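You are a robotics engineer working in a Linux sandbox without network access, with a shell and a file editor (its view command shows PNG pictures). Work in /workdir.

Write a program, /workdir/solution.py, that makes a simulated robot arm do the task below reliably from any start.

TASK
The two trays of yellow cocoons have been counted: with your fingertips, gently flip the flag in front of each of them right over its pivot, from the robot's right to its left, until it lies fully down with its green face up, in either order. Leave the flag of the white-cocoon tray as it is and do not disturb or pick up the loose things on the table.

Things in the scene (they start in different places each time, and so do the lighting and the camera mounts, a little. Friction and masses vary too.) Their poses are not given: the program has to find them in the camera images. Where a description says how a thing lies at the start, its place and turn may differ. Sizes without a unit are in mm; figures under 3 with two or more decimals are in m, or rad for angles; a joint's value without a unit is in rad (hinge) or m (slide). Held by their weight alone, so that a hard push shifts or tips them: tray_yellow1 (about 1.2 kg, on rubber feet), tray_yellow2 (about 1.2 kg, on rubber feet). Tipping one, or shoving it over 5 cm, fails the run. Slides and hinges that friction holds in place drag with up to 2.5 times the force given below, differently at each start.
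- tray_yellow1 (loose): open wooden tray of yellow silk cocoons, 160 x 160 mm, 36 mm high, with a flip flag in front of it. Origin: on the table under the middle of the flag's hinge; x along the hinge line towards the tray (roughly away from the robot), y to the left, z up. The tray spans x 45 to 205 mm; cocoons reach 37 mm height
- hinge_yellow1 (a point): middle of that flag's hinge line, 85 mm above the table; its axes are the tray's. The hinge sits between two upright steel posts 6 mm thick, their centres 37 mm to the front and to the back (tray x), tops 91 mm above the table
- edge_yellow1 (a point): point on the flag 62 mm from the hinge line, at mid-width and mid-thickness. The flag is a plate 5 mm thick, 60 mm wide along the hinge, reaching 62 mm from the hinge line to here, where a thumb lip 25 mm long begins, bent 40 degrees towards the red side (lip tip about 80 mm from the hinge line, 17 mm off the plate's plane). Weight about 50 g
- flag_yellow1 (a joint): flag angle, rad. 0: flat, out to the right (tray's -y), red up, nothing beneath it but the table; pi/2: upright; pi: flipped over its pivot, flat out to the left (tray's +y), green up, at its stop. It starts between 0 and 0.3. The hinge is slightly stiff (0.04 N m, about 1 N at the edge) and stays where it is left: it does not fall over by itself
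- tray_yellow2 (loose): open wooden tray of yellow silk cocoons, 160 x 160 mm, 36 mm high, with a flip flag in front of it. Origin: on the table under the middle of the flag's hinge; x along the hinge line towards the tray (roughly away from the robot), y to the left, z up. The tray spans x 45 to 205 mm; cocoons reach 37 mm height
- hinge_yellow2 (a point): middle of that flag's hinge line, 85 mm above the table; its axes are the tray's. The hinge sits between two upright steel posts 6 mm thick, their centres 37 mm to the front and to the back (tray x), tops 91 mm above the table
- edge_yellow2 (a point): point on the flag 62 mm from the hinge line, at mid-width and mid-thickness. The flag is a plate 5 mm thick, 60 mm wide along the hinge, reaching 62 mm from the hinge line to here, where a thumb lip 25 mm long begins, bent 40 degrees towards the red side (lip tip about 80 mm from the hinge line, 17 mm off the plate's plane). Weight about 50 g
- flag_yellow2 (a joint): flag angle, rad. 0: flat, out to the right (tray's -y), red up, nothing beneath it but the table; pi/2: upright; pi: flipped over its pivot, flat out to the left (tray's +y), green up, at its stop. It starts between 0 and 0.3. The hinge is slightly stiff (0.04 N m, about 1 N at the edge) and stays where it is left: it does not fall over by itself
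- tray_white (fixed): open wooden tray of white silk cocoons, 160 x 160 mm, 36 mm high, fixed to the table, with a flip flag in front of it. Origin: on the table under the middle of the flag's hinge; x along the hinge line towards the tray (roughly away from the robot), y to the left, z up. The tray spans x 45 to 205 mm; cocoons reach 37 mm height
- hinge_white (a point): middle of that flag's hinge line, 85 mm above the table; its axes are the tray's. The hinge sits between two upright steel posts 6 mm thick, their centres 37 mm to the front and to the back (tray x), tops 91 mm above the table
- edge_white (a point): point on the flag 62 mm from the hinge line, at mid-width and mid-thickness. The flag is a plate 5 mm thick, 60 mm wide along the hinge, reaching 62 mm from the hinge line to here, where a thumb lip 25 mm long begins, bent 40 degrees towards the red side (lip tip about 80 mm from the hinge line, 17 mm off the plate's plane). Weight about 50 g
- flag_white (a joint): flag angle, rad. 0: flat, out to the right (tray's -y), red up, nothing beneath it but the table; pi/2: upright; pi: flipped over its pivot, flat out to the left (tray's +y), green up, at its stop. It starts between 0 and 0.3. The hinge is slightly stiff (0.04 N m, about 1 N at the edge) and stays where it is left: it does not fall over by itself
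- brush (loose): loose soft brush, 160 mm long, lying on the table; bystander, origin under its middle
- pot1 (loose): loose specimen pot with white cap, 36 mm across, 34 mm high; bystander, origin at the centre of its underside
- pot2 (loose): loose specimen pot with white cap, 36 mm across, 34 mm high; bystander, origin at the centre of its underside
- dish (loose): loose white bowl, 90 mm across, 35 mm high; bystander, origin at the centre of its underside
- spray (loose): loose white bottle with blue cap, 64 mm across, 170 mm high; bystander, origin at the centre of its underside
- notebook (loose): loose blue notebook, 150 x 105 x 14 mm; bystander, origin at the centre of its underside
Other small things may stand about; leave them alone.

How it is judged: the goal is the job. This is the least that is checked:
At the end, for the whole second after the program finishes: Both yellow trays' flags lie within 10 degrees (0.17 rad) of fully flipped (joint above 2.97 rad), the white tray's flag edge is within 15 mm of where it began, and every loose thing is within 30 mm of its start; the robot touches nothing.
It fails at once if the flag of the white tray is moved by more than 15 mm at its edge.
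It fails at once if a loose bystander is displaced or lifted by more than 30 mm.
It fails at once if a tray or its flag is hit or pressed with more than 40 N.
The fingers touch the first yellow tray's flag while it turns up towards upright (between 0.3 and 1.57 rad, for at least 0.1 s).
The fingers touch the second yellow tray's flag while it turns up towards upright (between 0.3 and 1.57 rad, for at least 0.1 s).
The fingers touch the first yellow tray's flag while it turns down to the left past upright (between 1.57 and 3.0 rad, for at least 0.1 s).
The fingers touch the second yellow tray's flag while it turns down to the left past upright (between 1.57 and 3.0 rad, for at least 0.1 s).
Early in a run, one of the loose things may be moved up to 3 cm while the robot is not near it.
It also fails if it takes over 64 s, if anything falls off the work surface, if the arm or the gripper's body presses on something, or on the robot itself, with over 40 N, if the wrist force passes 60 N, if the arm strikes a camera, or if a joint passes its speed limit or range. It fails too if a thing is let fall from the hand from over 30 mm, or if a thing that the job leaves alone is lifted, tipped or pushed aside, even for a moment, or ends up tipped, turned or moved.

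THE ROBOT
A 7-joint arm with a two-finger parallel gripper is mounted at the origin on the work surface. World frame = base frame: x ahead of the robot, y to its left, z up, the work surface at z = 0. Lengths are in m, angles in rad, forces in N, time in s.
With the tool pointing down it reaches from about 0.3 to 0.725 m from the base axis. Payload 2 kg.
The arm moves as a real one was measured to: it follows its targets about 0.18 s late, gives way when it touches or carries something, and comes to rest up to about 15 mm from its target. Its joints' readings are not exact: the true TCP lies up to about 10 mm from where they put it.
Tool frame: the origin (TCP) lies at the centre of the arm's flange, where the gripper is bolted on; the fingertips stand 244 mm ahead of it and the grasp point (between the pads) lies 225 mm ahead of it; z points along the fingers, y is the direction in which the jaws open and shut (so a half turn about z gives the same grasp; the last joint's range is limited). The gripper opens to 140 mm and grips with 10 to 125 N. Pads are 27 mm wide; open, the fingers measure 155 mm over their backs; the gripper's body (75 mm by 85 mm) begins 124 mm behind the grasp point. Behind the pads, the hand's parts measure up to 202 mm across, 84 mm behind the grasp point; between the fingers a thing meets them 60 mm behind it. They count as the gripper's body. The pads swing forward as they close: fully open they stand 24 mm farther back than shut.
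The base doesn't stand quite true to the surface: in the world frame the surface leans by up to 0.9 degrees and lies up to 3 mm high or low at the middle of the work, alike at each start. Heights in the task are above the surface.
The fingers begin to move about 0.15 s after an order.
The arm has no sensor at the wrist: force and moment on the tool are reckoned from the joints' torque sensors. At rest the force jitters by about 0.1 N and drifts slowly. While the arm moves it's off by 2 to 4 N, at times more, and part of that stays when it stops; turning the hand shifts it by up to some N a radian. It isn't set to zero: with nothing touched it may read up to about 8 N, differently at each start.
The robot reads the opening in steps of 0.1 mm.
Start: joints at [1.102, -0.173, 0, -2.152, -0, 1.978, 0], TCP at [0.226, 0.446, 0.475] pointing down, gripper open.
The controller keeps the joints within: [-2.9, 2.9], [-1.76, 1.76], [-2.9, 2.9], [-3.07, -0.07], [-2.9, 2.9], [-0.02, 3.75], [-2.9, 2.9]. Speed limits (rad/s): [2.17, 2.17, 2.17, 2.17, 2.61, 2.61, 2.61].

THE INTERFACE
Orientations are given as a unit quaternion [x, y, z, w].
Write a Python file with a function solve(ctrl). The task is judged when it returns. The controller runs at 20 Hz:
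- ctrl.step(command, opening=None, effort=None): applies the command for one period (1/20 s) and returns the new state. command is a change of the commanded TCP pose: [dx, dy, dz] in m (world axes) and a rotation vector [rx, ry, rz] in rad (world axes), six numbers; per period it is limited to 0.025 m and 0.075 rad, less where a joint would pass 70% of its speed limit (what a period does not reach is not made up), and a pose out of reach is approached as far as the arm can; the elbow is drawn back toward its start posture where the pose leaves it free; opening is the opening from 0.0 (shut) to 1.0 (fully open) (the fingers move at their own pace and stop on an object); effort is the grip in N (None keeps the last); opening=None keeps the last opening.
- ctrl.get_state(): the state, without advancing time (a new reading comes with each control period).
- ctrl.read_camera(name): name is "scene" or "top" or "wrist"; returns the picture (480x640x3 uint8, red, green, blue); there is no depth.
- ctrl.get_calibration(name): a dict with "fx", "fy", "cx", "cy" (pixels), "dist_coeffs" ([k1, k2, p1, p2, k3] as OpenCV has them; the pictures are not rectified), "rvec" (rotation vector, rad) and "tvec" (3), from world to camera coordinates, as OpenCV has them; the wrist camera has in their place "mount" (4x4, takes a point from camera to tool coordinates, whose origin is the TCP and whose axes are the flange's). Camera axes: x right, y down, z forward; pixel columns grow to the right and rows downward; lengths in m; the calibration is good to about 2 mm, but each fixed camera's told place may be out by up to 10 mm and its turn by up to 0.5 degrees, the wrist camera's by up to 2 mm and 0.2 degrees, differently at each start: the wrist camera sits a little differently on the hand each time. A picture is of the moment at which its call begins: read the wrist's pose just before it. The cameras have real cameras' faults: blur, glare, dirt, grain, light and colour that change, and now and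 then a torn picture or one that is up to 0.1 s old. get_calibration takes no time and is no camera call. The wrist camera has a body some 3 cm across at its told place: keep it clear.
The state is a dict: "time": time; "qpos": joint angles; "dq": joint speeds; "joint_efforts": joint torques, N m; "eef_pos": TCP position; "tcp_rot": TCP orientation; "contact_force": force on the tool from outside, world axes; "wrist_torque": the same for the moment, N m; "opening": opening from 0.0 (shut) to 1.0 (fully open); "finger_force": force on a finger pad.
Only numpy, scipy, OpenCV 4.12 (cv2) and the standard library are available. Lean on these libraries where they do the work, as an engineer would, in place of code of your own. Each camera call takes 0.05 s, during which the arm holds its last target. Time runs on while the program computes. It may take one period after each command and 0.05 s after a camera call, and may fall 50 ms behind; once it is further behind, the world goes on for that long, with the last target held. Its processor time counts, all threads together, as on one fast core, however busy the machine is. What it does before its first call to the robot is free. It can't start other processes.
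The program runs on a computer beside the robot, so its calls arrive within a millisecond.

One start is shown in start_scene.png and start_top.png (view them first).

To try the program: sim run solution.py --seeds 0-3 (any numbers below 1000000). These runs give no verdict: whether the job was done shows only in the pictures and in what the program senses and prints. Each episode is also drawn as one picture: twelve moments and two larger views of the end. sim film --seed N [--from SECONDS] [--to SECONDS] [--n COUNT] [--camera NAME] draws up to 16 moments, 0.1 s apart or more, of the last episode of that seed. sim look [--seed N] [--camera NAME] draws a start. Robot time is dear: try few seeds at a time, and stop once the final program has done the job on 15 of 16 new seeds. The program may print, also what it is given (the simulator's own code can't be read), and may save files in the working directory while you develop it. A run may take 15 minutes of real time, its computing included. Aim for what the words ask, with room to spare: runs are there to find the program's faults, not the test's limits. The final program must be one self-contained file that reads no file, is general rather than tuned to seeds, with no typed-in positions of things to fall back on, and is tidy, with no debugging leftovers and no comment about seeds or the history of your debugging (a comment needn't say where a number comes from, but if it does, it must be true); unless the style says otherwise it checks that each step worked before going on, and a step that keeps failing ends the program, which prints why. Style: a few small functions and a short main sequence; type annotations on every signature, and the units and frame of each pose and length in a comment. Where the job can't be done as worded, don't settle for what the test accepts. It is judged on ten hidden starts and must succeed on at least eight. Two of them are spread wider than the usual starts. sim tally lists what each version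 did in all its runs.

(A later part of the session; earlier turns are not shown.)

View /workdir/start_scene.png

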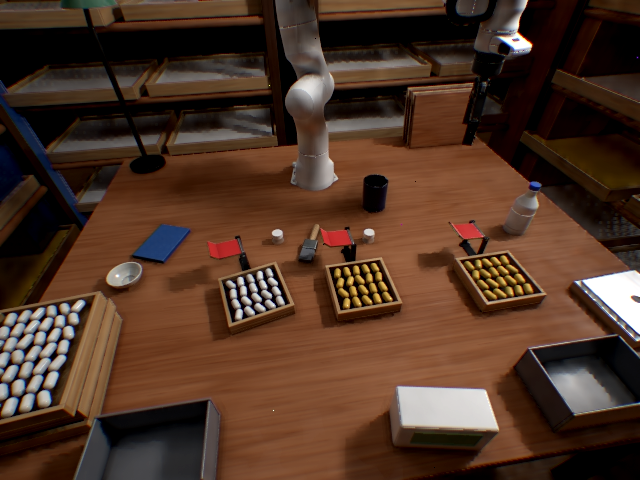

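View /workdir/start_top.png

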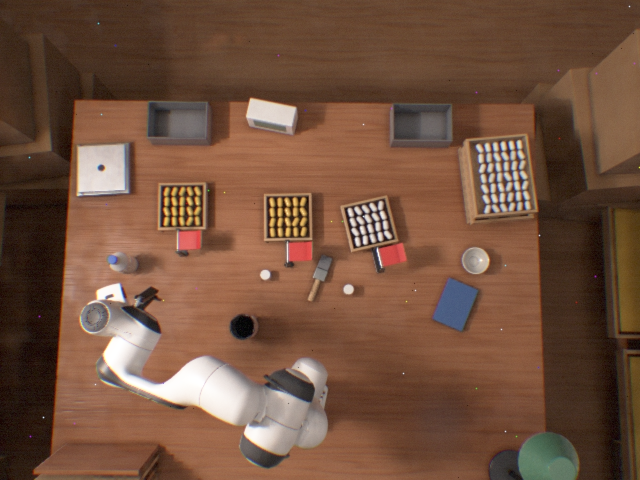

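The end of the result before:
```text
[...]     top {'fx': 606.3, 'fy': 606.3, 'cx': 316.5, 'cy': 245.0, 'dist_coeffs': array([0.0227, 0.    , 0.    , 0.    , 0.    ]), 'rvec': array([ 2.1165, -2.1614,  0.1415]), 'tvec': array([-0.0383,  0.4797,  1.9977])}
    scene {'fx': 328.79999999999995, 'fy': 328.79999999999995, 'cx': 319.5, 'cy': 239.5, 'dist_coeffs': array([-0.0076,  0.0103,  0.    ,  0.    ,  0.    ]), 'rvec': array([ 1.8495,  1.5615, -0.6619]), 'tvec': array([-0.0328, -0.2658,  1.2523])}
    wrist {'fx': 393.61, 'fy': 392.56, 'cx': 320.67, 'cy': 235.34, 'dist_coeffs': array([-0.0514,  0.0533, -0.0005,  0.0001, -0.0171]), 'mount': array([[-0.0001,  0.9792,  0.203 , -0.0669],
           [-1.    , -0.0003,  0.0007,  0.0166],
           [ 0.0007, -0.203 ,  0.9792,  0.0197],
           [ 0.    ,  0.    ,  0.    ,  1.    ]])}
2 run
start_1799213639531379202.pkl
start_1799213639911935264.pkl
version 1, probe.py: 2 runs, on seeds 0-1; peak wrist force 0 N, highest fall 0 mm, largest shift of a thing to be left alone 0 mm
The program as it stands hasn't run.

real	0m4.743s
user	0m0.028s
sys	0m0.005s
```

```bash
cd /workdir; mkdir -p looks; for i in 0 1 2 3 4 5; do cp pics/look_$((i+1)).png looks/top_$i.png; done
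for s in $(seq 6 41); do f=$(sim look --seed $s --camera top | awk '{print $2}'); mv $f looks/top_$s.png; done
python3 -c "
import cv2,numpy as np
for k in range(2):
  I=[cv2.imread(f'looks/top_{i}.png')[110:350,60:540] for i in range(6+18*k,24+18*k)]
  I+= [I[0]*0]*2
  cv2.imwrite(f'm{k}.png',np.vstack([np.hstack(I[4*r:4*r+4]) for r in range(5)]))"; sim tally
```

View /workdir/m0.png

View /workdir/m1.png

```text
version 1, probe.py: 2 runs, on seeds 0-1; peak wrist force 0 N, highest fall 0 mm, largest shift of a thing to be left alone 0 mm
The program as it stands hasn't run.
```

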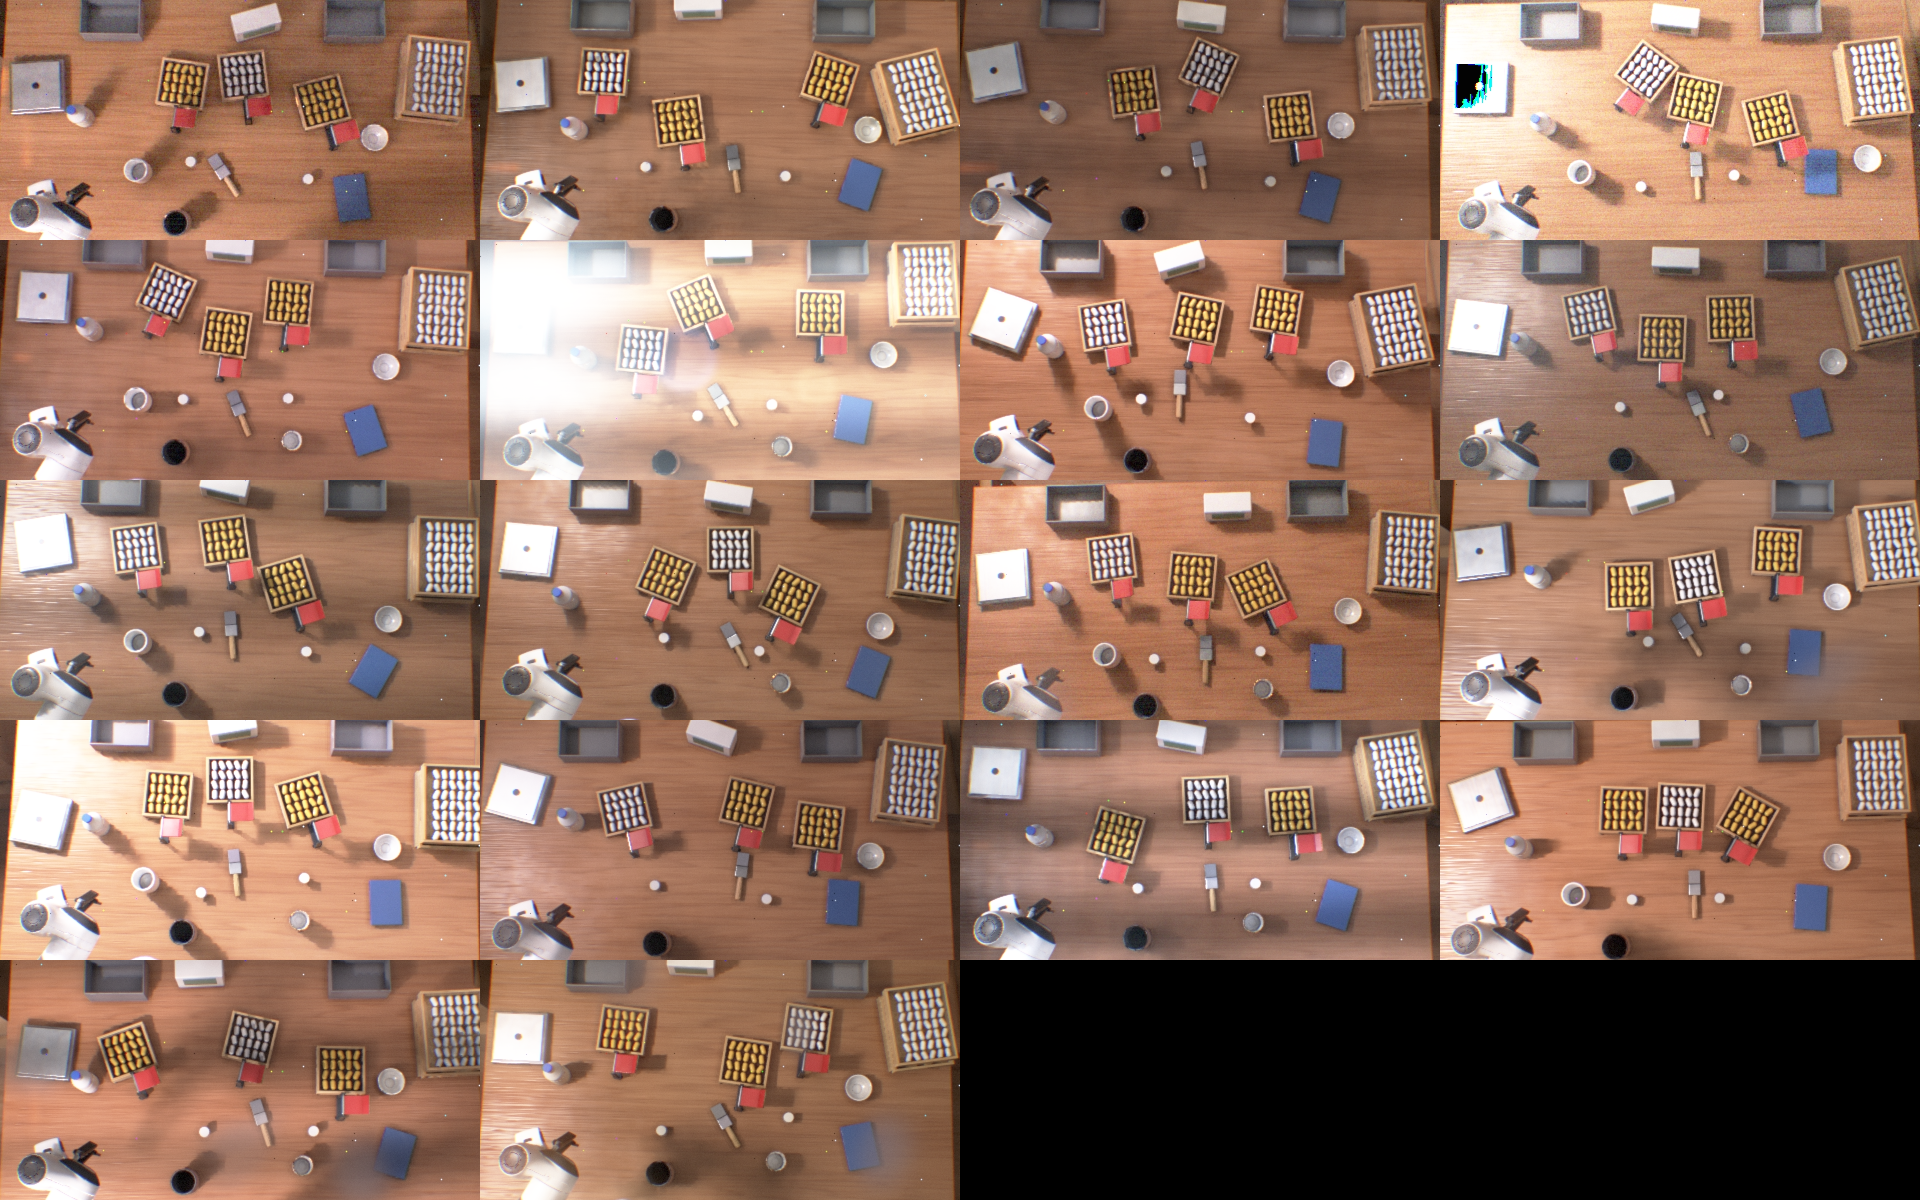

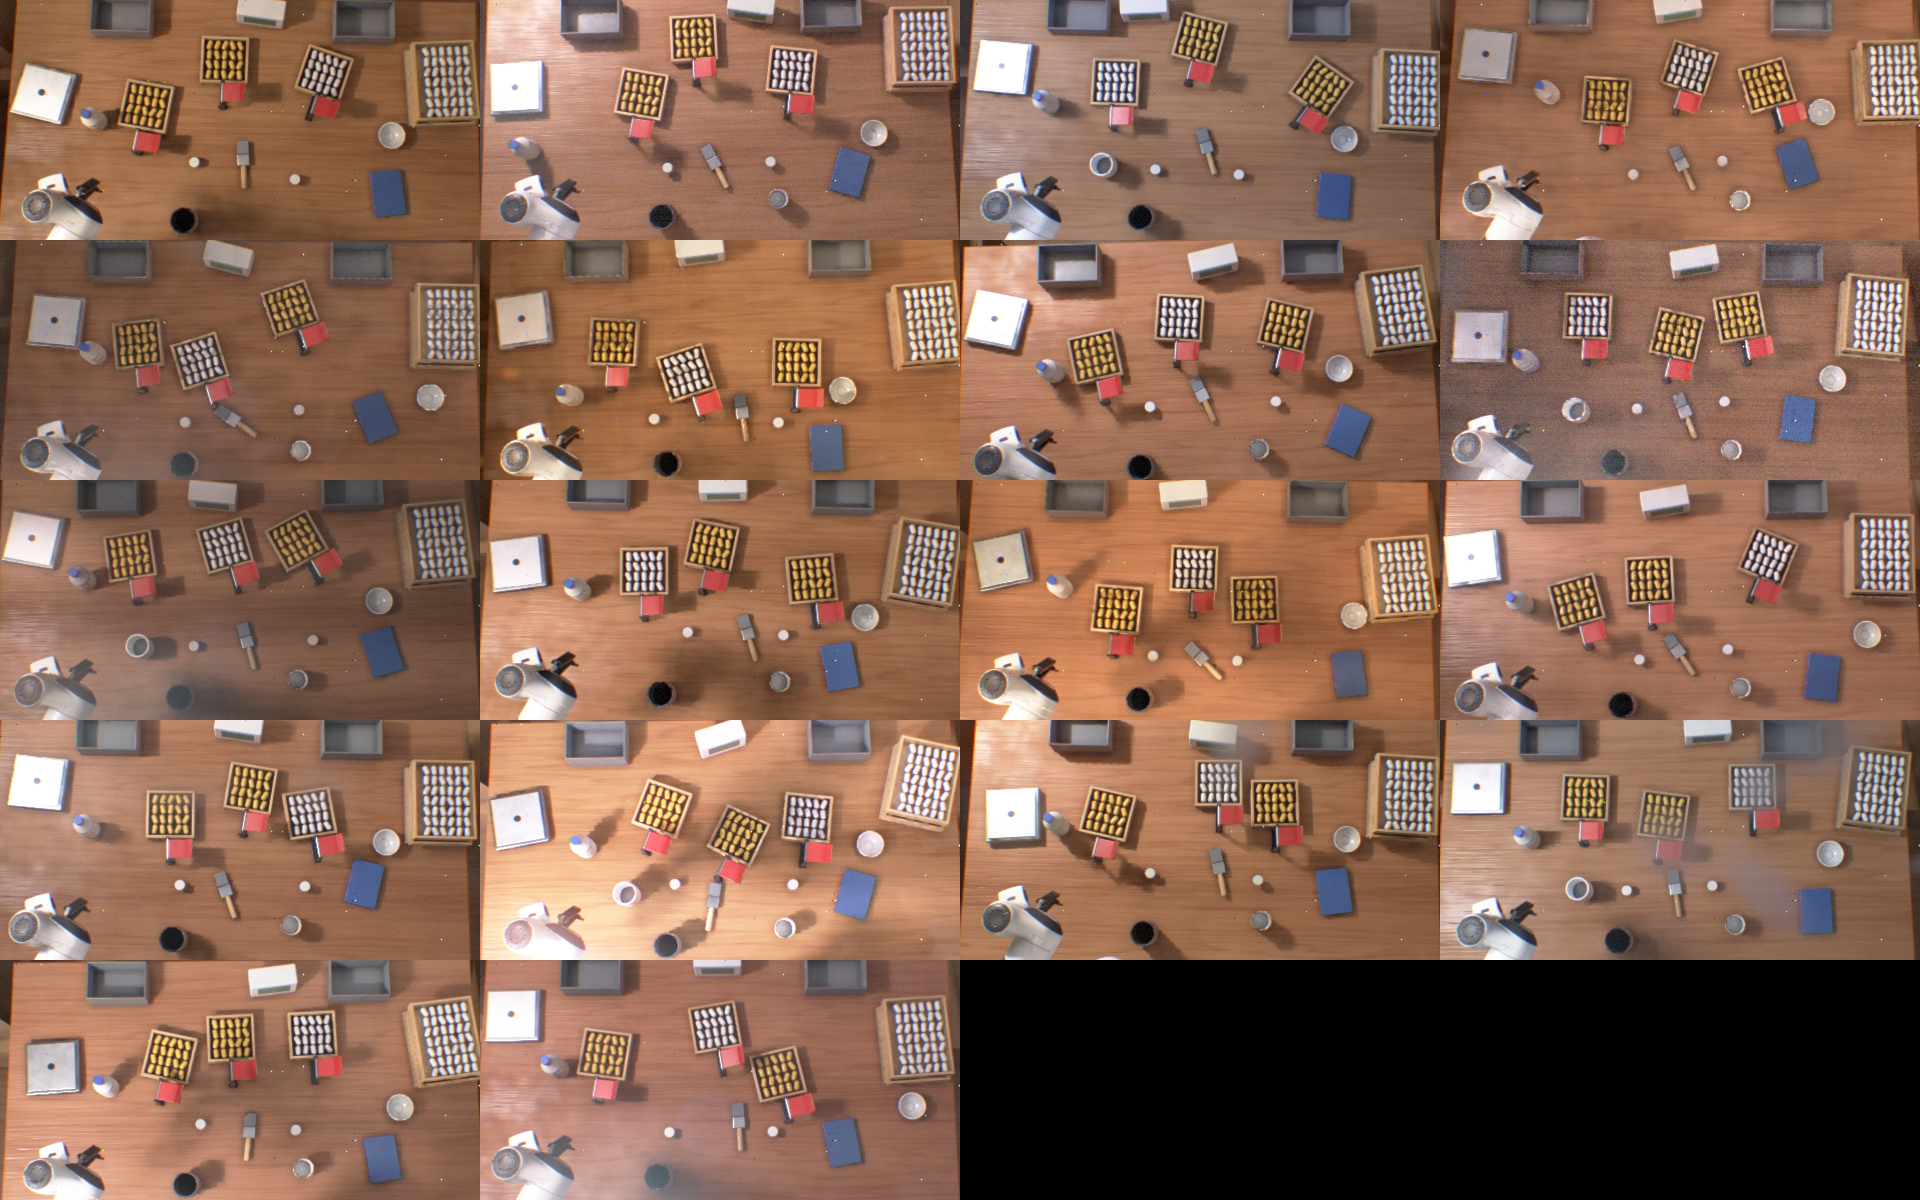

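```bash
cd /workdir; cat > det.py <<'E'
import cv2,numpy as np
from scipy import ndimage
CELL=0.003
GX=np.arange(0.25,1.0,CELL); GY=np.arange(-0.65,0.65,CELL)
def plan_view(img,cal,h):
    X,Y=np.meshgrid(GX,GY,indexing='ij')
    P=np.stack([X,Y,np.full_like(X,h)],-1).reshape(-1,3)
    K=np.array([[cal['fx'],0,cal['cx']],[0,cal['fy'],cal['cy']],[0,0,1]])
    uv=cv2.projectPoints(P,cal['rvec'],cal['tvec'],K,cal['dist_coeffs'])[0].reshape(*X.shape,2).astype(np.float32)
    return cv2.remap(img,uv,None,cv2.INTER_LINEAR).astype(np.float32)
def redness(v): return v[...,0]-2*v[...,1]+v[...,2]
def samp(m,p):
    return ndimage.map_coordinates(m,[(p[...,0]-GX[0])/CELL,(p[...,1]-GY[0])/CELL],order=1,mode='nearest')
def find(img,cal):
    hi=plan_view(img,cal,0.097); lo=plan_view(img,cal,0.03)
    r=np.minimum(redness(hi),2*(hi[...,0]-hi[...,1]))
    s=cv2.blur(r,(17,21)); s=cv2.GaussianBlur(s-cv2.blur(r,(51,51)),(0,0),2)
    pk=np.argwhere((s==ndimage.maximum_filter(s,31))&(s>8))
    pk=sorted(pk,key=lambda p:-s[tuple(p)])[:6]
    g=np.log(cv2.GaussianBlur(lo.mean(2),(0,0),0.7)+20)
    tex=cv2.morphologyEx(g,cv2.MORPH_BLACKHAT,np.ones((9,9)))
    tex=np.sqrt(cv2.blur(tex,(5,5)).clip(0))
    yel=(lo[...,1]-lo[...,2])/(lo[...,1]+20)
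    a=np.linspace(-.07,.07,24); sq=np.stack(np.meshgrid(a+.125,a+.04),-1).reshape(-1,2)
    out=[]
    for p in pk:
        c=np.array([GX[p[0]],GY[p[1]]]); best=[]
        yaws=np.radians(np.arange(-55,56,1.))
        for y in yaws:
            R=np.array([[np.cos(y),-np.sin(y)],[np.sin(y),np.cos(y)]])
            t=samp(tex,c+sq@R.T); best.append(t.mean()-t.std())
        y=yaws[np.argmax(best)];R=np.array([[np.cos(y),-np.sin(y)],[np.sin(y),np.cos(y)]])
        pts=c+sq@R.T; gg=samp(g,pts)
        out.append((c+R@[0,.04],y,s[tuple(p)],max(best),np.median(samp(yel,pts)[gg>np.median(gg)])))
    return out,lo
if __name__=='__main__':
    import pickle,glob
    cal=pickle.load(open(sorted(glob.glob('data/start*'))[1],'rb'))['top_cal']
    V=[];A=[]
    for i in range(42):
        o,lo=find(cv2.imread(f'looks/top_{i}.png')[...,::-1].copy(),cal)
        print(i,' | '.join('%.2f %.2f %3.0f r%3.0f t%.2f y%.2f'%(*c,np.degrees(y),s,t,yl) for c,y,s,t,yl in o[:4]))
        v=lo.astype(np.uint8)[...,::-1].copy()
        for c,y,*_ in o[:3]:
            R=np.array([[np.cos(y),-np.sin(y)],[np.sin(y),np.cos(y)]]);A.append([*c,y])
            q=c+np.array([[0,0],[.045,-.08],[.205,-.08],[.205,.08],[.045,.08]])@R.T
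            cv2.polylines(v,[((q-[GX[0],GY[0]])/CELL)[:,::-1].round().astype(np.int32)],True,(0,255,0))
        V.append(v[20:220,50:370][::-1,::-1])
    np.save('poses.npy',A)
    cv2.imwrite('m.png',np.vstack([np.hstack(V[6*r:6*r+6]) for r in range(7)]))
E
python3 det.py
```

View /workdir/m.png

```text
0 0.47 -0.34 -20 r 80 t0.46 y0.38 | 0.56 0.27   6 r 69 t0.42 y0.01 | 0.53 0.08  -6 r 31 t0.32 y0.26 | 0.28 -0.46 -55 r 15 t0.06 y0.18
1 0.42 -0.27   6 r 81 t0.47 y0.36 | 0.51 0.30 -12 r 81 t0.42 y0.02 | 0.43 -0.01  30 r 77 t0.47 y0.34 | 0.28 -0.51 -55 r 21 t0.07 y0.16
2 0.53 -0.00  -8 r 68 t0.48 y0.39 | 0.50 -0.24   0 r 64 t0.46 y0.04 | 0.40 0.35 -19 r 39 t0.46 y0.39 | 0.25 -0.34  55 r 14 t0.11 y0.26
3 0.53 -0.20 -16 r 84 t0.47 y0.37 | 0.50 -0.04  10 r 80 t0.47 y0.36 | 0.51 0.23  -1 r 69 t0.40 y0.00 | 0.22 -0.33  55 r 18 t0.07 y0.15
4 0.66 0.06  -9 r 76 t0.42 y0.38 | 0.56 -0.29   7 r 76 t0.41 y0.04 | 0.56 0.34 -26 r 57 t0.40 y0.39 | 0.37 -0.31 -52 r 17 t0.07 y0.20
5 0.45 -0.23   0 r 85 t0.50 y0.31 | 0.53 -0.01  19 r 82 t0.41 y-0.04 | 0.54 0.34  16 r 71 t0.41 y0.23 | 0.22 -0.50  55 r 22 t0.04 y0.07
6 0.48 -0.32  14 r 74 t0.46 y0.37 | 0.55 0.20 -10 r 69 t0.46 y0.38 | 0.57 -0.04   6 r 64 t0.45 y-0.00 | 0.24 -0.26  19 r 12 t0.08 y0.21
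7 0.55 -0.35 -18 r 92 t0.45 y0.42 | 0.42 0.10   8 r 86 t0.50 y0.38 | 0.59 0.39  -5 r 83 t0.42 y0.04 | 0.22 -0.50  55 r 18 t0.05 y0.19
8 0.61 0.00 -24 r 66 t0.44 y0.01 | 0.52 0.19   7 r 65 t0.45 y0.37 | 0.43 -0.33   7 r 64 t0.48 y0.39 | 0.28 -0.45 -55 r 12 t0.07 y0.18
9 0.42 -0.35  16 r 90 t0.43 y0.35 | 0.61 0.17 -37 r 70 t0.35 y0.00 | 0.49 -0.04 -12 r 66 t0.45 y0.32 | 0.63 0.58  55 r 40 t0.21 y0.00
10 0.61 -0.17  -6 r 81 t0.47 y0.37 | 0.51 0.05  -8 r 74 t0.49 y0.37 | 0.66 0.28 -25 r 71 t0.43 y-0.00 | 0.27 -0.31 -28 r 22 t0.06 y0.17
11 0.58 -0.35  -2 r 68 t0.34 y0.23 | 0.62 0.01  22 r 63 t0.30 y0.15 | 0.46 0.25  -4 r 25 t0.27 y0.00 | 0.33 -0.33  22 r 21 t0.02 y0.15
12 0.58 -0.26 -10 r 83 t0.48 y0.36 | 0.56 0.01 -10 r 83 t0.48 y0.37 | 0.54 0.28   9 r 77 t0.40 y0.01 | 0.25 -0.30   7 r 16 t0.07 y0.21
13 0.56 -0.19   2 r 71 t0.49 y0.34 | 0.49 0.05  -3 r 69 t0.47 y0.29 | 0.58 0.26  14 r 60 t0.41 y0.02 | 0.24 -0.43  14 r 12 t0.11 y0.16
14 0.62 0.01  10 r 89 t0.48 y0.34 | 0.48 -0.21  17 r 78 t0.46 y0.36 | 0.60 0.30  12 r 70 t0.39 y0.02 | 0.22 -0.49  55 r 20 t0.05 y0.18
15 0.44 -0.20 -26 r 71 t0.47 y0.38 | 0.51 0.21 -23 r 65 t0.48 y0.35 | 0.59 -0.06   1 r 62 t0.46 y0.02 | 0.22 -0.53  48 r 13 t0.06 y0.20
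16 0.50 0.02  -6 r 79 t0.48 y0.37 | 0.46 -0.25  24 r 73 t0.46 y0.39 | 0.57 0.27   6 r 72 t0.43 y0.05 | 0.26 -0.31 -17 r 17 t0.09 y0.23
17 0.58 -0.34  -3 r 93 t0.46 y0.39 | 0.46 0.15   2 r 88 t0.48 y0.37 | 0.50 -0.09  10 r 87 t0.45 y-0.01 | 0.39 -0.31 -46 r 13 t0.05 y0.17
18 0.56 -0.27  16 r 82 t0.44 y0.36 | 0.62 0.01   0 r 80 t0.39 y-0.00 | 0.58 0.23  -2 r 35 t0.46 y0.27 | 0.25 -0.37   6 r 21 t0.05 y0.19
19 0.46 -0.33  -8 r 61 t0.47 y0.37 | 0.54 -0.08 -13 r 60 t0.47 y0.36 | 0.53 0.27  15 r 52 t0.44 y0.01 | 0.35 -0.30 -18 r 14 t0.07 y0.19
20 0.44 0.29 -14 r 83 t0.47 y0.33 | 0.51 -0.33   3 r 77 t0.47 y0.34 | 0.55 -0.05   3 r 67 t0.44 y-0.04 | 0.22 -0.50  55 r 18 t0.04 y0.11
21 0.51 -0.19 -29 r 73 t0.46 y0.40 | 0.53 -0.02  -1 r 71 t0.47 y0.01 | 0.52 0.17  -1 r 69 t0.49 y0.39 | 0.23 -0.32  23 r 17 t0.07 y0.21
22 0.52 0.32  19 r 85 t0.47 y0.39 | 0.45 -0.36   0 r 83 t0.46 y0.39 | 0.56 -0.02 -15 r 51 t0.45 y0.01 | 0.65 0.52 -55 r 11 t0.10 y0.20
23 0.59 0.33  -7 r 77 t0.44 y0.39 | 0.48 -0.09  -8 r 73 t0.48 y0.40 | 0.59 -0.30  -7 r 64 t0.37 y0.05 | 0.27 -0.36  -8 r 11 t0.08 y0.22
24 0.47 0.32  -9 r 75 t0.50 y0.42 | 0.62 0.04  -2 r 72 t0.50 y0.42 | 0.58 -0.26 -19 r 66 t0.44 y0.09 | 0.23 -0.38  26 r 14 t0.08 y0.28
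25 0.58 -0.25  -5 r 77 t0.47 y0.00 | 0.70 0.07   2 r 75 t0.50 y0.33 | 0.51 0.27 -10 r 73 t0.50 y0.29 | 0.22 -0.37  55 r 16 t0.09 y0.15
26 0.70 0.01 -14 r 85 t0.49 y0.32 | 0.55 -0.35 -35 r 80 t0.44 y0.34 | 0.55 0.26   2 r 64 t0.46 y-0.03 | 0.25 -0.33  -7 r 16 t0.09 y0.15
27 0.54 -0.34  14 r 82 t0.46 y0.41 | 0.60 -0.01 -19 r 79 t0.42 y0.04 | 0.49 0.24  -4 r 77 t0.43 y0.40 | 0.35 -0.29  30 r 12 t0.07 y0.22
28 0.60 -0.22  17 r 66 t0.43 y0.35 | 0.48 0.31   6 r 56 t0.41 y0.34 | 0.42 0.08  17 r 54 t0.41 y0.04 | 0.28 -0.48 -55 r 12 t0.08 y0.22
29 0.40 -0.27  -2 r 88 t0.48 y0.44 | 0.38 0.05  19 r 84 t0.47 y0.10 | 0.48 0.35  -3 r 69 t0.45 y0.43 | 0.27 -0.25 -26 r 10 t0.07 y0.14
30 0.44 0.31  13 r 85 t0.47 y0.36 | 0.53 -0.28 -13 r 69 t0.49 y0.36 | 0.56 0.06  -4 r 65 t0.47 y-0.02 | 0.28 -0.54 -55 r 18 t0.07 y0.21
31 0.56 -0.24   9 r 85 t0.45 y0.34 | 0.51 0.02 -13 r 82 t0.46 y0.33 | 0.57 0.29   0 r 75 t0.40 y0.02 | 0.23 -0.43  28 r 17 t0.11 y-0.37
32 0.60 -0.00  16 r 56 t0.41 y0.03 | 0.63 -0.27  29 r 56 t0.40 y0.33 | 0.57 0.33  11 r 53 t0.42 y0.33 | 0.22 -0.49  55 r 14 t0.07 y0.17
33 0.60 0.03 -12 r 73 t0.48 y0.40 | 0.52 0.24   0 r 72 t0.46 y0.03 | 0.48 -0.34   6 r 69 t0.46 y0.40 | 0.22 -0.31  55 r 18 t0.06 y0.10
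34 0.39 0.27  -4 r 73 t0.48 y0.44 | 0.42 -0.20   1 r 58 t0.45 y0.43 | 0.53 0.01  -4 r 58 t0.45 y0.10 | 0.48 0.37  55 r 12 t0.06 y0.27
35 0.48 0.08   3 r 67 t0.52 y0.33 | 0.42 0.29  17 r 66 t0.48 y0.31 | 0.57 -0.27 -23 r 63 t0.41 y0.00 | 0.27 -0.36 -11 r 15 t0.08 y0.18
36 0.50 0.21   1 r 80 t0.45 y0.30 | 0.50 -0.27  10 r 77 t0.42 y0.02 | 0.60 -0.03 -10 r 77 t0.49 y0.35 | 0.40 -0.30   1 r 16 t0.08 y0.02
37 0.49 -0.30  -5 r 93 t0.43 y-0.01 | 0.45 -0.02 -27 r 92 t0.44 y0.35 | 0.54 0.22 -19 r 88 t0.42 y0.35 | 0.22 0.64  55 r 23 t0.12 y0.14
38 0.54 -0.27   2 r 68 t0.49 y0.40 | 0.61 -0.09   2 r 67 t0.41 y0.03 | 0.51 0.32 -13 r 62 t0.52 y0.36 | 0.37 -0.33 -18 r 17 t0.06 y0.24
39 0.57 0.30  -1 r 75 t0.48 y0.36 | 0.59 -0.27   3 r 62 t0.29 y-0.02 | 0.50 0.05  -8 r 32 t0.35 y0.22 | 0.27 -0.35 -37 r 17 t0.05 y0.13
40 0.50 0.25 -13 r 87 t0.45 y0.39 | 0.57 -0.28   5 r 83 t0.43 y0.02 | 0.56 0.01   2 r 70 t0.47 y0.38 | 0.26 -0.36 -14 r 16 t0.08 y0.15
41 0.44 -0.24  14 r 75 t0.44 y0.30 | 0.51 0.39  -7 r 63 t0.44 y0.30 | 0.60 -0.03  11 r 60 t0.42 y-0.01 | 0.26 -0.30 -15 r 17 t0.06 y0.13
```

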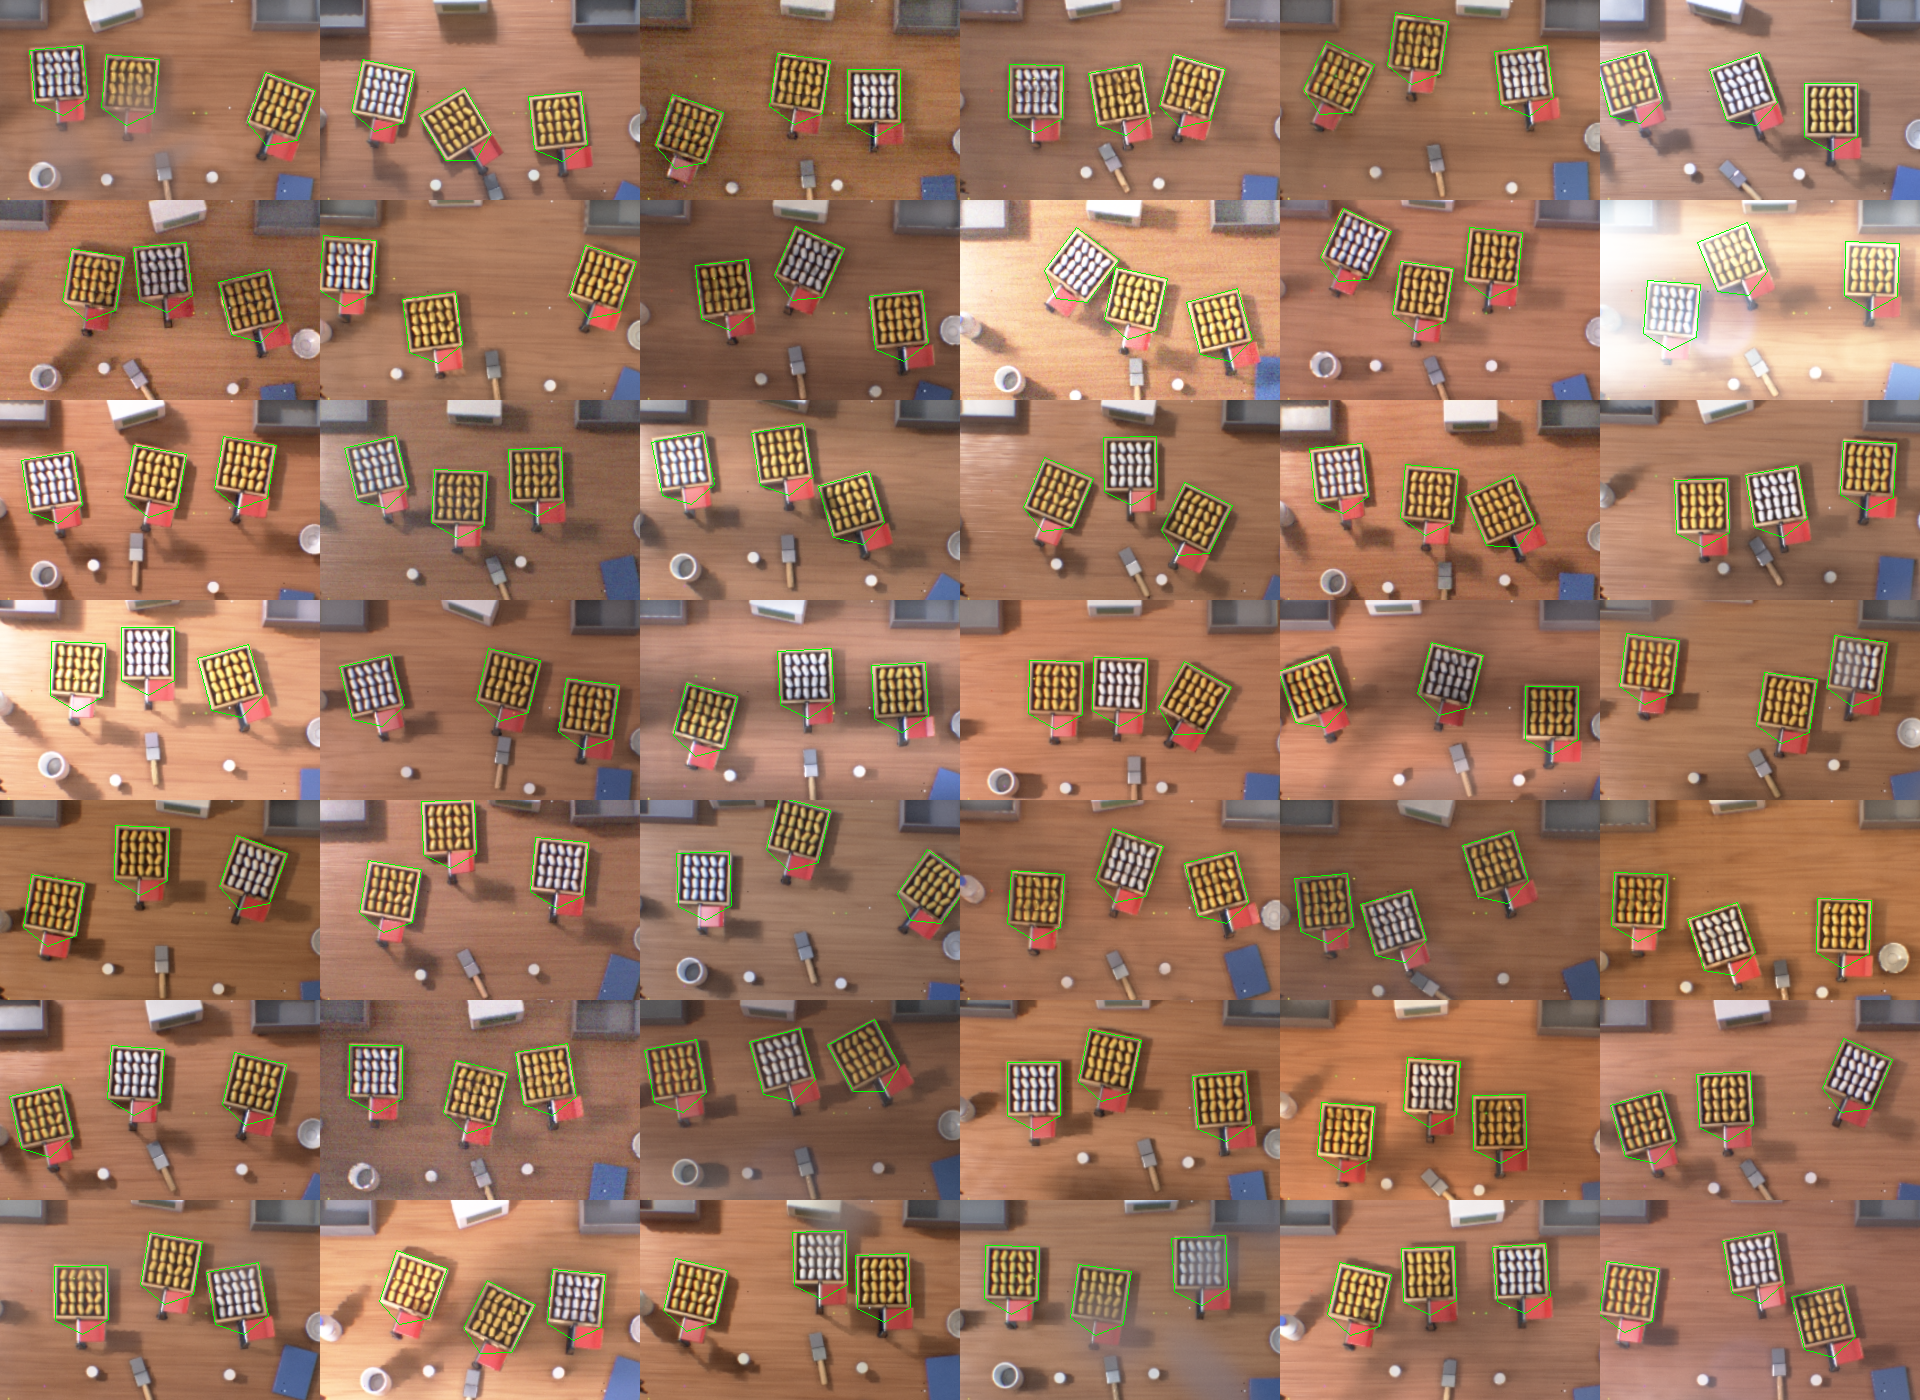

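```bash
cd /workdir; cat > kin.py <<'E'
import numpy as np
from scipy.spatial.transform import Rotation as Ro
DH=[(0,.333,0),(0,0,-np.pi/2),(0,.316,np.pi/2),(.0825,0,np.pi/2),(-.0825,.384,-np.pi/2),(0,0,np.pi/2),(.088,.107,np.pi/2)]
Q0=np.array([1.102,-.173,0,-2.152,0,1.978,0])
LO=np.array([-2.9,-1.76,-2.9,-3.07,-2.9,-.02,-2.9]);HI=np.array([2.9,1.76,2.9,-.07,2.9,3.75,2.9])
def fk(q):
    T=np.eye(4);F=[]
    for (a,d,al),t in zip(DH,q):
        c,s,ca,sa=np.cos(t),np.sin(t),np.cos(al),np.sin(al)
        T=T@np.array([[c,-s,0,a],[s*ca,c*ca,-sa,-d*sa],[s*sa,c*sa,ca,d*ca],[0,0,0,1]]);F.append(T)
    J=np.array([np.r_[np.cross(f[:3,2],T[:3,3]-f[:3,3]),f[:3,2]] for f in F]).T
    return T,J
def ik(p,R,q,n=60):
    for i in range(n):
        T,J=fk(q);e=np.r_[p-T[:3,3],Ro.from_matrix(R@T[:3,:3].T).as_rotvec()]
        e*=min(1,.15/(np.linalg.norm(e)+1e-9))
        Ji=J.T@np.linalg.inv(J@J.T+1e-4*np.eye(6));d=np.zeros(7);d[2]=-q[2]
        q=np.clip(q+Ji@e+.2*(np.eye(7)-Ji@J)@d,LO,HI)
    return q,np.linalg.norm(p-fk(q)[0][:3,3])
R0=np.array([[0,-1,0],[-1,0,0],[0,0,-1.]])
if __name__=='__main__':
    np.set_printoptions(precision=2,suppress=True,linewidth=150)
    print(fk(Q0)[0], Ro.from_matrix(fk(Q0)[0][:3,:3]).as_quat())
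    A=np.load('poses.npy');print(A.min(0),A.max(0))
    A=np.vstack([A,[[.66,-.36,.3],[.66,-.36,-.5],[.74,0,0],[.62,.4,-.55],[.36,.36,-.55],[.34,0,0],[.34,-.2,.5]]])
    for beta in (0,15,25):
      for name,u,z,al in (('hover',.07,.2,30),('start',.09,.06,30),('mid',0,.14,20),('end',-.045,.087,-5),('up',-.045,.2,-5)):
        Q=[];E=[]
        for x,y,psi in A:
            Rz=Ro.from_euler('z',psi).as_matrix()
            R=Rz@Ro.from_euler('XY',[al,-beta],degrees=True).as_matrix()@R0
            p=np.array([x,y,0])+Rz@[0,-u,z]-.244*R[:,2]
            q=Q0.copy();q[0]=np.arctan2(y,x);q[6]=1.5
            q,e=ik(p,R,q);Q.append(q);E.append(e)
        Q=np.array(Q);E=np.array(E)
        print(beta,name,'bad',(E[:-7]>.002).sum(),(E[-7:]>.002)*1,'q4>-.9:',(Q[:-7,3]>-.9).sum(),Q[:-7].min(0)[3:],Q[:-7].max(0)[3:],Q[-7:,3],Q[-7:,6].max())
E
python3 kin.py
```

```text
[[ 0.45  0.89 -0.    0.23]
 [ 0.89 -0.45 -0.    0.45]
 [-0.    0.   -1.    0.47]
 [ 0.    0.    0.    1.  ]] [ 0.85  0.52 -0.    0.  ]
[ 0.38 -0.36 -0.65] [0.7  0.39 0.52]
0 hover bad 12 [1 1 0 0 0 0 0] q4>-.9: 13 [-2.74  0.12  0.48  0.46] [-0.07  0.66  2.51  1.93] [-0.59 -0.27 -0.64 -2.18 -2.95 -2.47 -1.73] 2.517138391623361
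0 start bad 9 [1 0 0 0 0 0 0] q4>-.9: 15 [-2.81  0.14  0.57  0.4 ] [-0.07  1.2   2.79  1.46] [-1.11 -0.74 -0.91 -2.25 -2.96 -2.58 -1.81] 1.700725669350615
0 mid bad 1 [1 0 0 0 0 0 0] q4>-.9: 1 [-2.6   0.16  1.28  0.45] [-0.51  0.47  2.6   2.24] [-1.25 -1.05 -1.15 -1.83 -2.67 -2.72 -2.27] 2.7024056962918697
0 end bad 0 [0 0 0 1 0 0 0] q4>-.9: 0 [-2.74 -0.13  1.77  0.74] [-0.94 -0.05  2.45  2.7 ] [-1.54 -1.17 -1.26 -0.45 -2.05 -2.83 -2.88] 2.9
0 up bad 1 [0 0 0 1 0 0 0] q4>-.9: 1 [-2.57 -0.1   1.39  0.71] [-0.43 -0.04  2.15  2.69] [-1.37 -0.91 -1.03 -0.3  -1.9  -2.64 -2.7 ] 2.9
15 hover bad 2 [1 0 0 0 0 0 0] q4>-.9: 2 [-2.95  0.22  0.9   0.36] [-0.39  0.76  2.9   2.41] [-0.38 -1.43 -1.49 -2.36 -3.03 -2.71 -1.88] 2.9
15 start bad 1 [1 0 0 0 1 0 0] q4>-.9: 2 [-3.05 -0.55  1.26  0.26] [-0.54  1.7   3.48  2.9 ] [-0.08 -1.49 -1.54 -2.44 -3.07 -2.79 -1.94] 2.3243433754431853
15 mid bad 0 [0 0 0 0 0 0 0] q4>-.9: 0 [-2.86 -0.21  1.7   0.26] [-1.22  0.61  2.86  2.86] [-0.76 -1.65 -1.7  -1.99 -2.73 -2.99 -2.39] 2.9
15 end bad 0 [0 0 0 0 0 1 0] q4>-.9: 0 [-3.03 -0.42  2.11  0.27] [-1.39  0.36  2.78  2.9 ] [-1.85 -1.72 -1.77 -1.01 -2.1  -3.07 -3.02] 2.9
15 up bad 0 [0 0 0 0 0 0 0] q4>-.9: 0 [-2.85 -0.32  1.88  0.39] [-1.23  0.25  2.44  2.9 ] [-1.74 -1.6  -1.66 -0.66 -1.97 -2.91 -2.84] 2.9
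25 hover bad 2 [1 0 0 0 0 0 0] q4>-.9: 0 [-3.07 -0.34  1.49  0.26] [-0.95  0.96  3.1   2.9 ] [-2.19 -1.72 -1.77 -2.36 -3.02 -2.86 -1.98] 2.9
25 start bad 5 [1 0 0 0 1 0 0] q4>-.9: 1 [-3.07 -0.4   0.84 -0.15] [-0.07  2.61  3.75  2.58] [-0.45 -1.73 -1.78 -2.4  -3.07 -2.92 -2.01] 2.9
25 mid bad 0 [0 0 0 0 0 1 0] q4>-.9: 0 [-3.04 -0.72  1.84  0.11] [-1.44  0.87  3.07  2.9 ] [-1.19 -1.89 -1.94 -2.02 -2.67 -3.07 -2.46] 2.9
25 end bad 2 [0 0 0 0 0 1 0] q4>-.9: 0 [-3.07 -0.8   2.25 -0.16] [-1.57  0.8   3.07  2.9 ] [-1.98 -1.95 -2.   -1.18 -2.11 -3.07 -3.06] 2.9
25 up bad 0 [0 0 0 0 0 1 0] q4>-.9: 0 [-3.05 -0.54  2.03  0.11] [-1.46  0.52  2.7   2.9 ] [-1.91 -1.88 -1.93 -1.   -1.99 -3.07 -2.91] 2.9
```

```bash
cd /workdir; cat > probe2.py <<'E'
import pickle,time,numpy as np,cv2
from scipy.spatial.transform import Rotation as Ro, Slerp
E
sed -n '2,/^if __name__/p' det.py | head -n -1 >> probe2.py; cat >> probe2.py <<'E'
R0=Ro.from_matrix([[0,-1,0],[-1,0,0],[0,0,-1.]])
def tip(s):
    R=Ro.from_quat(s['tcp_rot']);return s['eef_pos']+R.apply([0,0,.244]),R
class Arm:
    def __init__(s,c):
        s.c=c;st=c.get_state();s.h=[(st['eef_pos'],Ro.from_quat(st['tcp_rot']))]*5;s.log=[];s.k=0
    def go(s,p,R):
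        st=s.c.get_state();f=p-R.apply([0,0,.244]);f0,Rp=s.h[-1];fd,Rd=s.h[-4]
        d=np.r_[f-f0+s.k*(fd-st['eef_pos']),(R*Rp.inv()).as_rotvec()+s.k*(Rd*Ro.from_quat(st['tcp_rot']).inv()).as_rotvec()]
        s.h.append((f,R));st=s.c.step(d,0.,20.);s.log.append((p,R.as_quat(),d,st))
    def move(s,p,R,hold=10):
        f0,R1=s.h[-1];p0=f0+R1.apply([0,0,.244]);rv=(R*R1.inv()).as_rotvec()
        n=int(20*max(.8,np.linalg.norm(p-p0)/.2,np.linalg.norm(rv)/.6))
        for t in np.linspace(0,1,n+1)[1:]:
            t=t*t*(3-2*t);s.go(p0+t*(p-p0),Ro.from_rotvec(t*rv)*R1)
        for i in range(hold):s.go(p,R)
def solve(ctrl):
    img=np.median([ctrl.read_camera('top') for _ in range(3)],0).astype(np.uint8)
    o,_=find(img,ctrl.get_calibration('top'));o=sorted(o[:3],key=lambda t:-t[0][1]);print(ctrl.get_state()['time'])
    a=Arm(ctrl);V=[]
    for i,(c,y,*_) in enumerate(o):
        a.k=[0,.08,.15][i]
        Rz=Ro.from_euler('z',y);R=Rz*Ro.from_euler('XY',[30,-15 if i==2 else 0],degrees=True)*R0
        for u,z in((-.02,.21),(.10,.15)):
            a.move(np.r_[c,0]+Rz.apply([0,-u,z]),R,20)
            st=ctrl.get_state();V.append((c,y,st,ctrl.read_camera('wrist')))
        a.move(np.r_[c,0]+Rz.apply([0,-.08,.21]),R,0)
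    f='data/hover_%d.pkl'%time.time_ns();print(f)
    pickle.dump(dict(V=V,log=a.log,cal=ctrl.get_calibration('wrist')),open(f,'wb'))
E
sim run probe2.py --seeds 0-2
```

```text
seed 0: ran (19.38 s, 0.13 s of it while the program computed)
  peaks (forces smoothed over 0.04 s; joint_speed as a share of its limit): {'wrist_N': 1.87, 'joint_speed': 0.29}
  printed:
    0.2833
    data/hover_1799214055137666026.pkl
seed 1: ran (19.52 s, 0.12 s of it while the program computed)
  peaks (forces smoothed over 0.04 s; joint_speed as a share of its limit): {'wrist_N': 2.94, 'joint_speed': 0.45}
  printed:
    0.275
    data/hover_1799214055317226065.pkl
seed 2: ran (19.97 s, 0.12 s of it while the program computed)
  peaks (forces smoothed over 0.04 s; joint_speed as a share of its limit): {'wrist_N': 2.19, 'joint_speed': 0.36}
  printed:
    0.275
    data/hover_1799214054951965783.pkl
seed 0 drawn, picture: /workdir/pics/film_5_0.png
seed 1 drawn, picture: /workdir/pics/film_5_1.png
seed 2 drawn, picture: /workdir/pics/film_5_2.png
3 run
```

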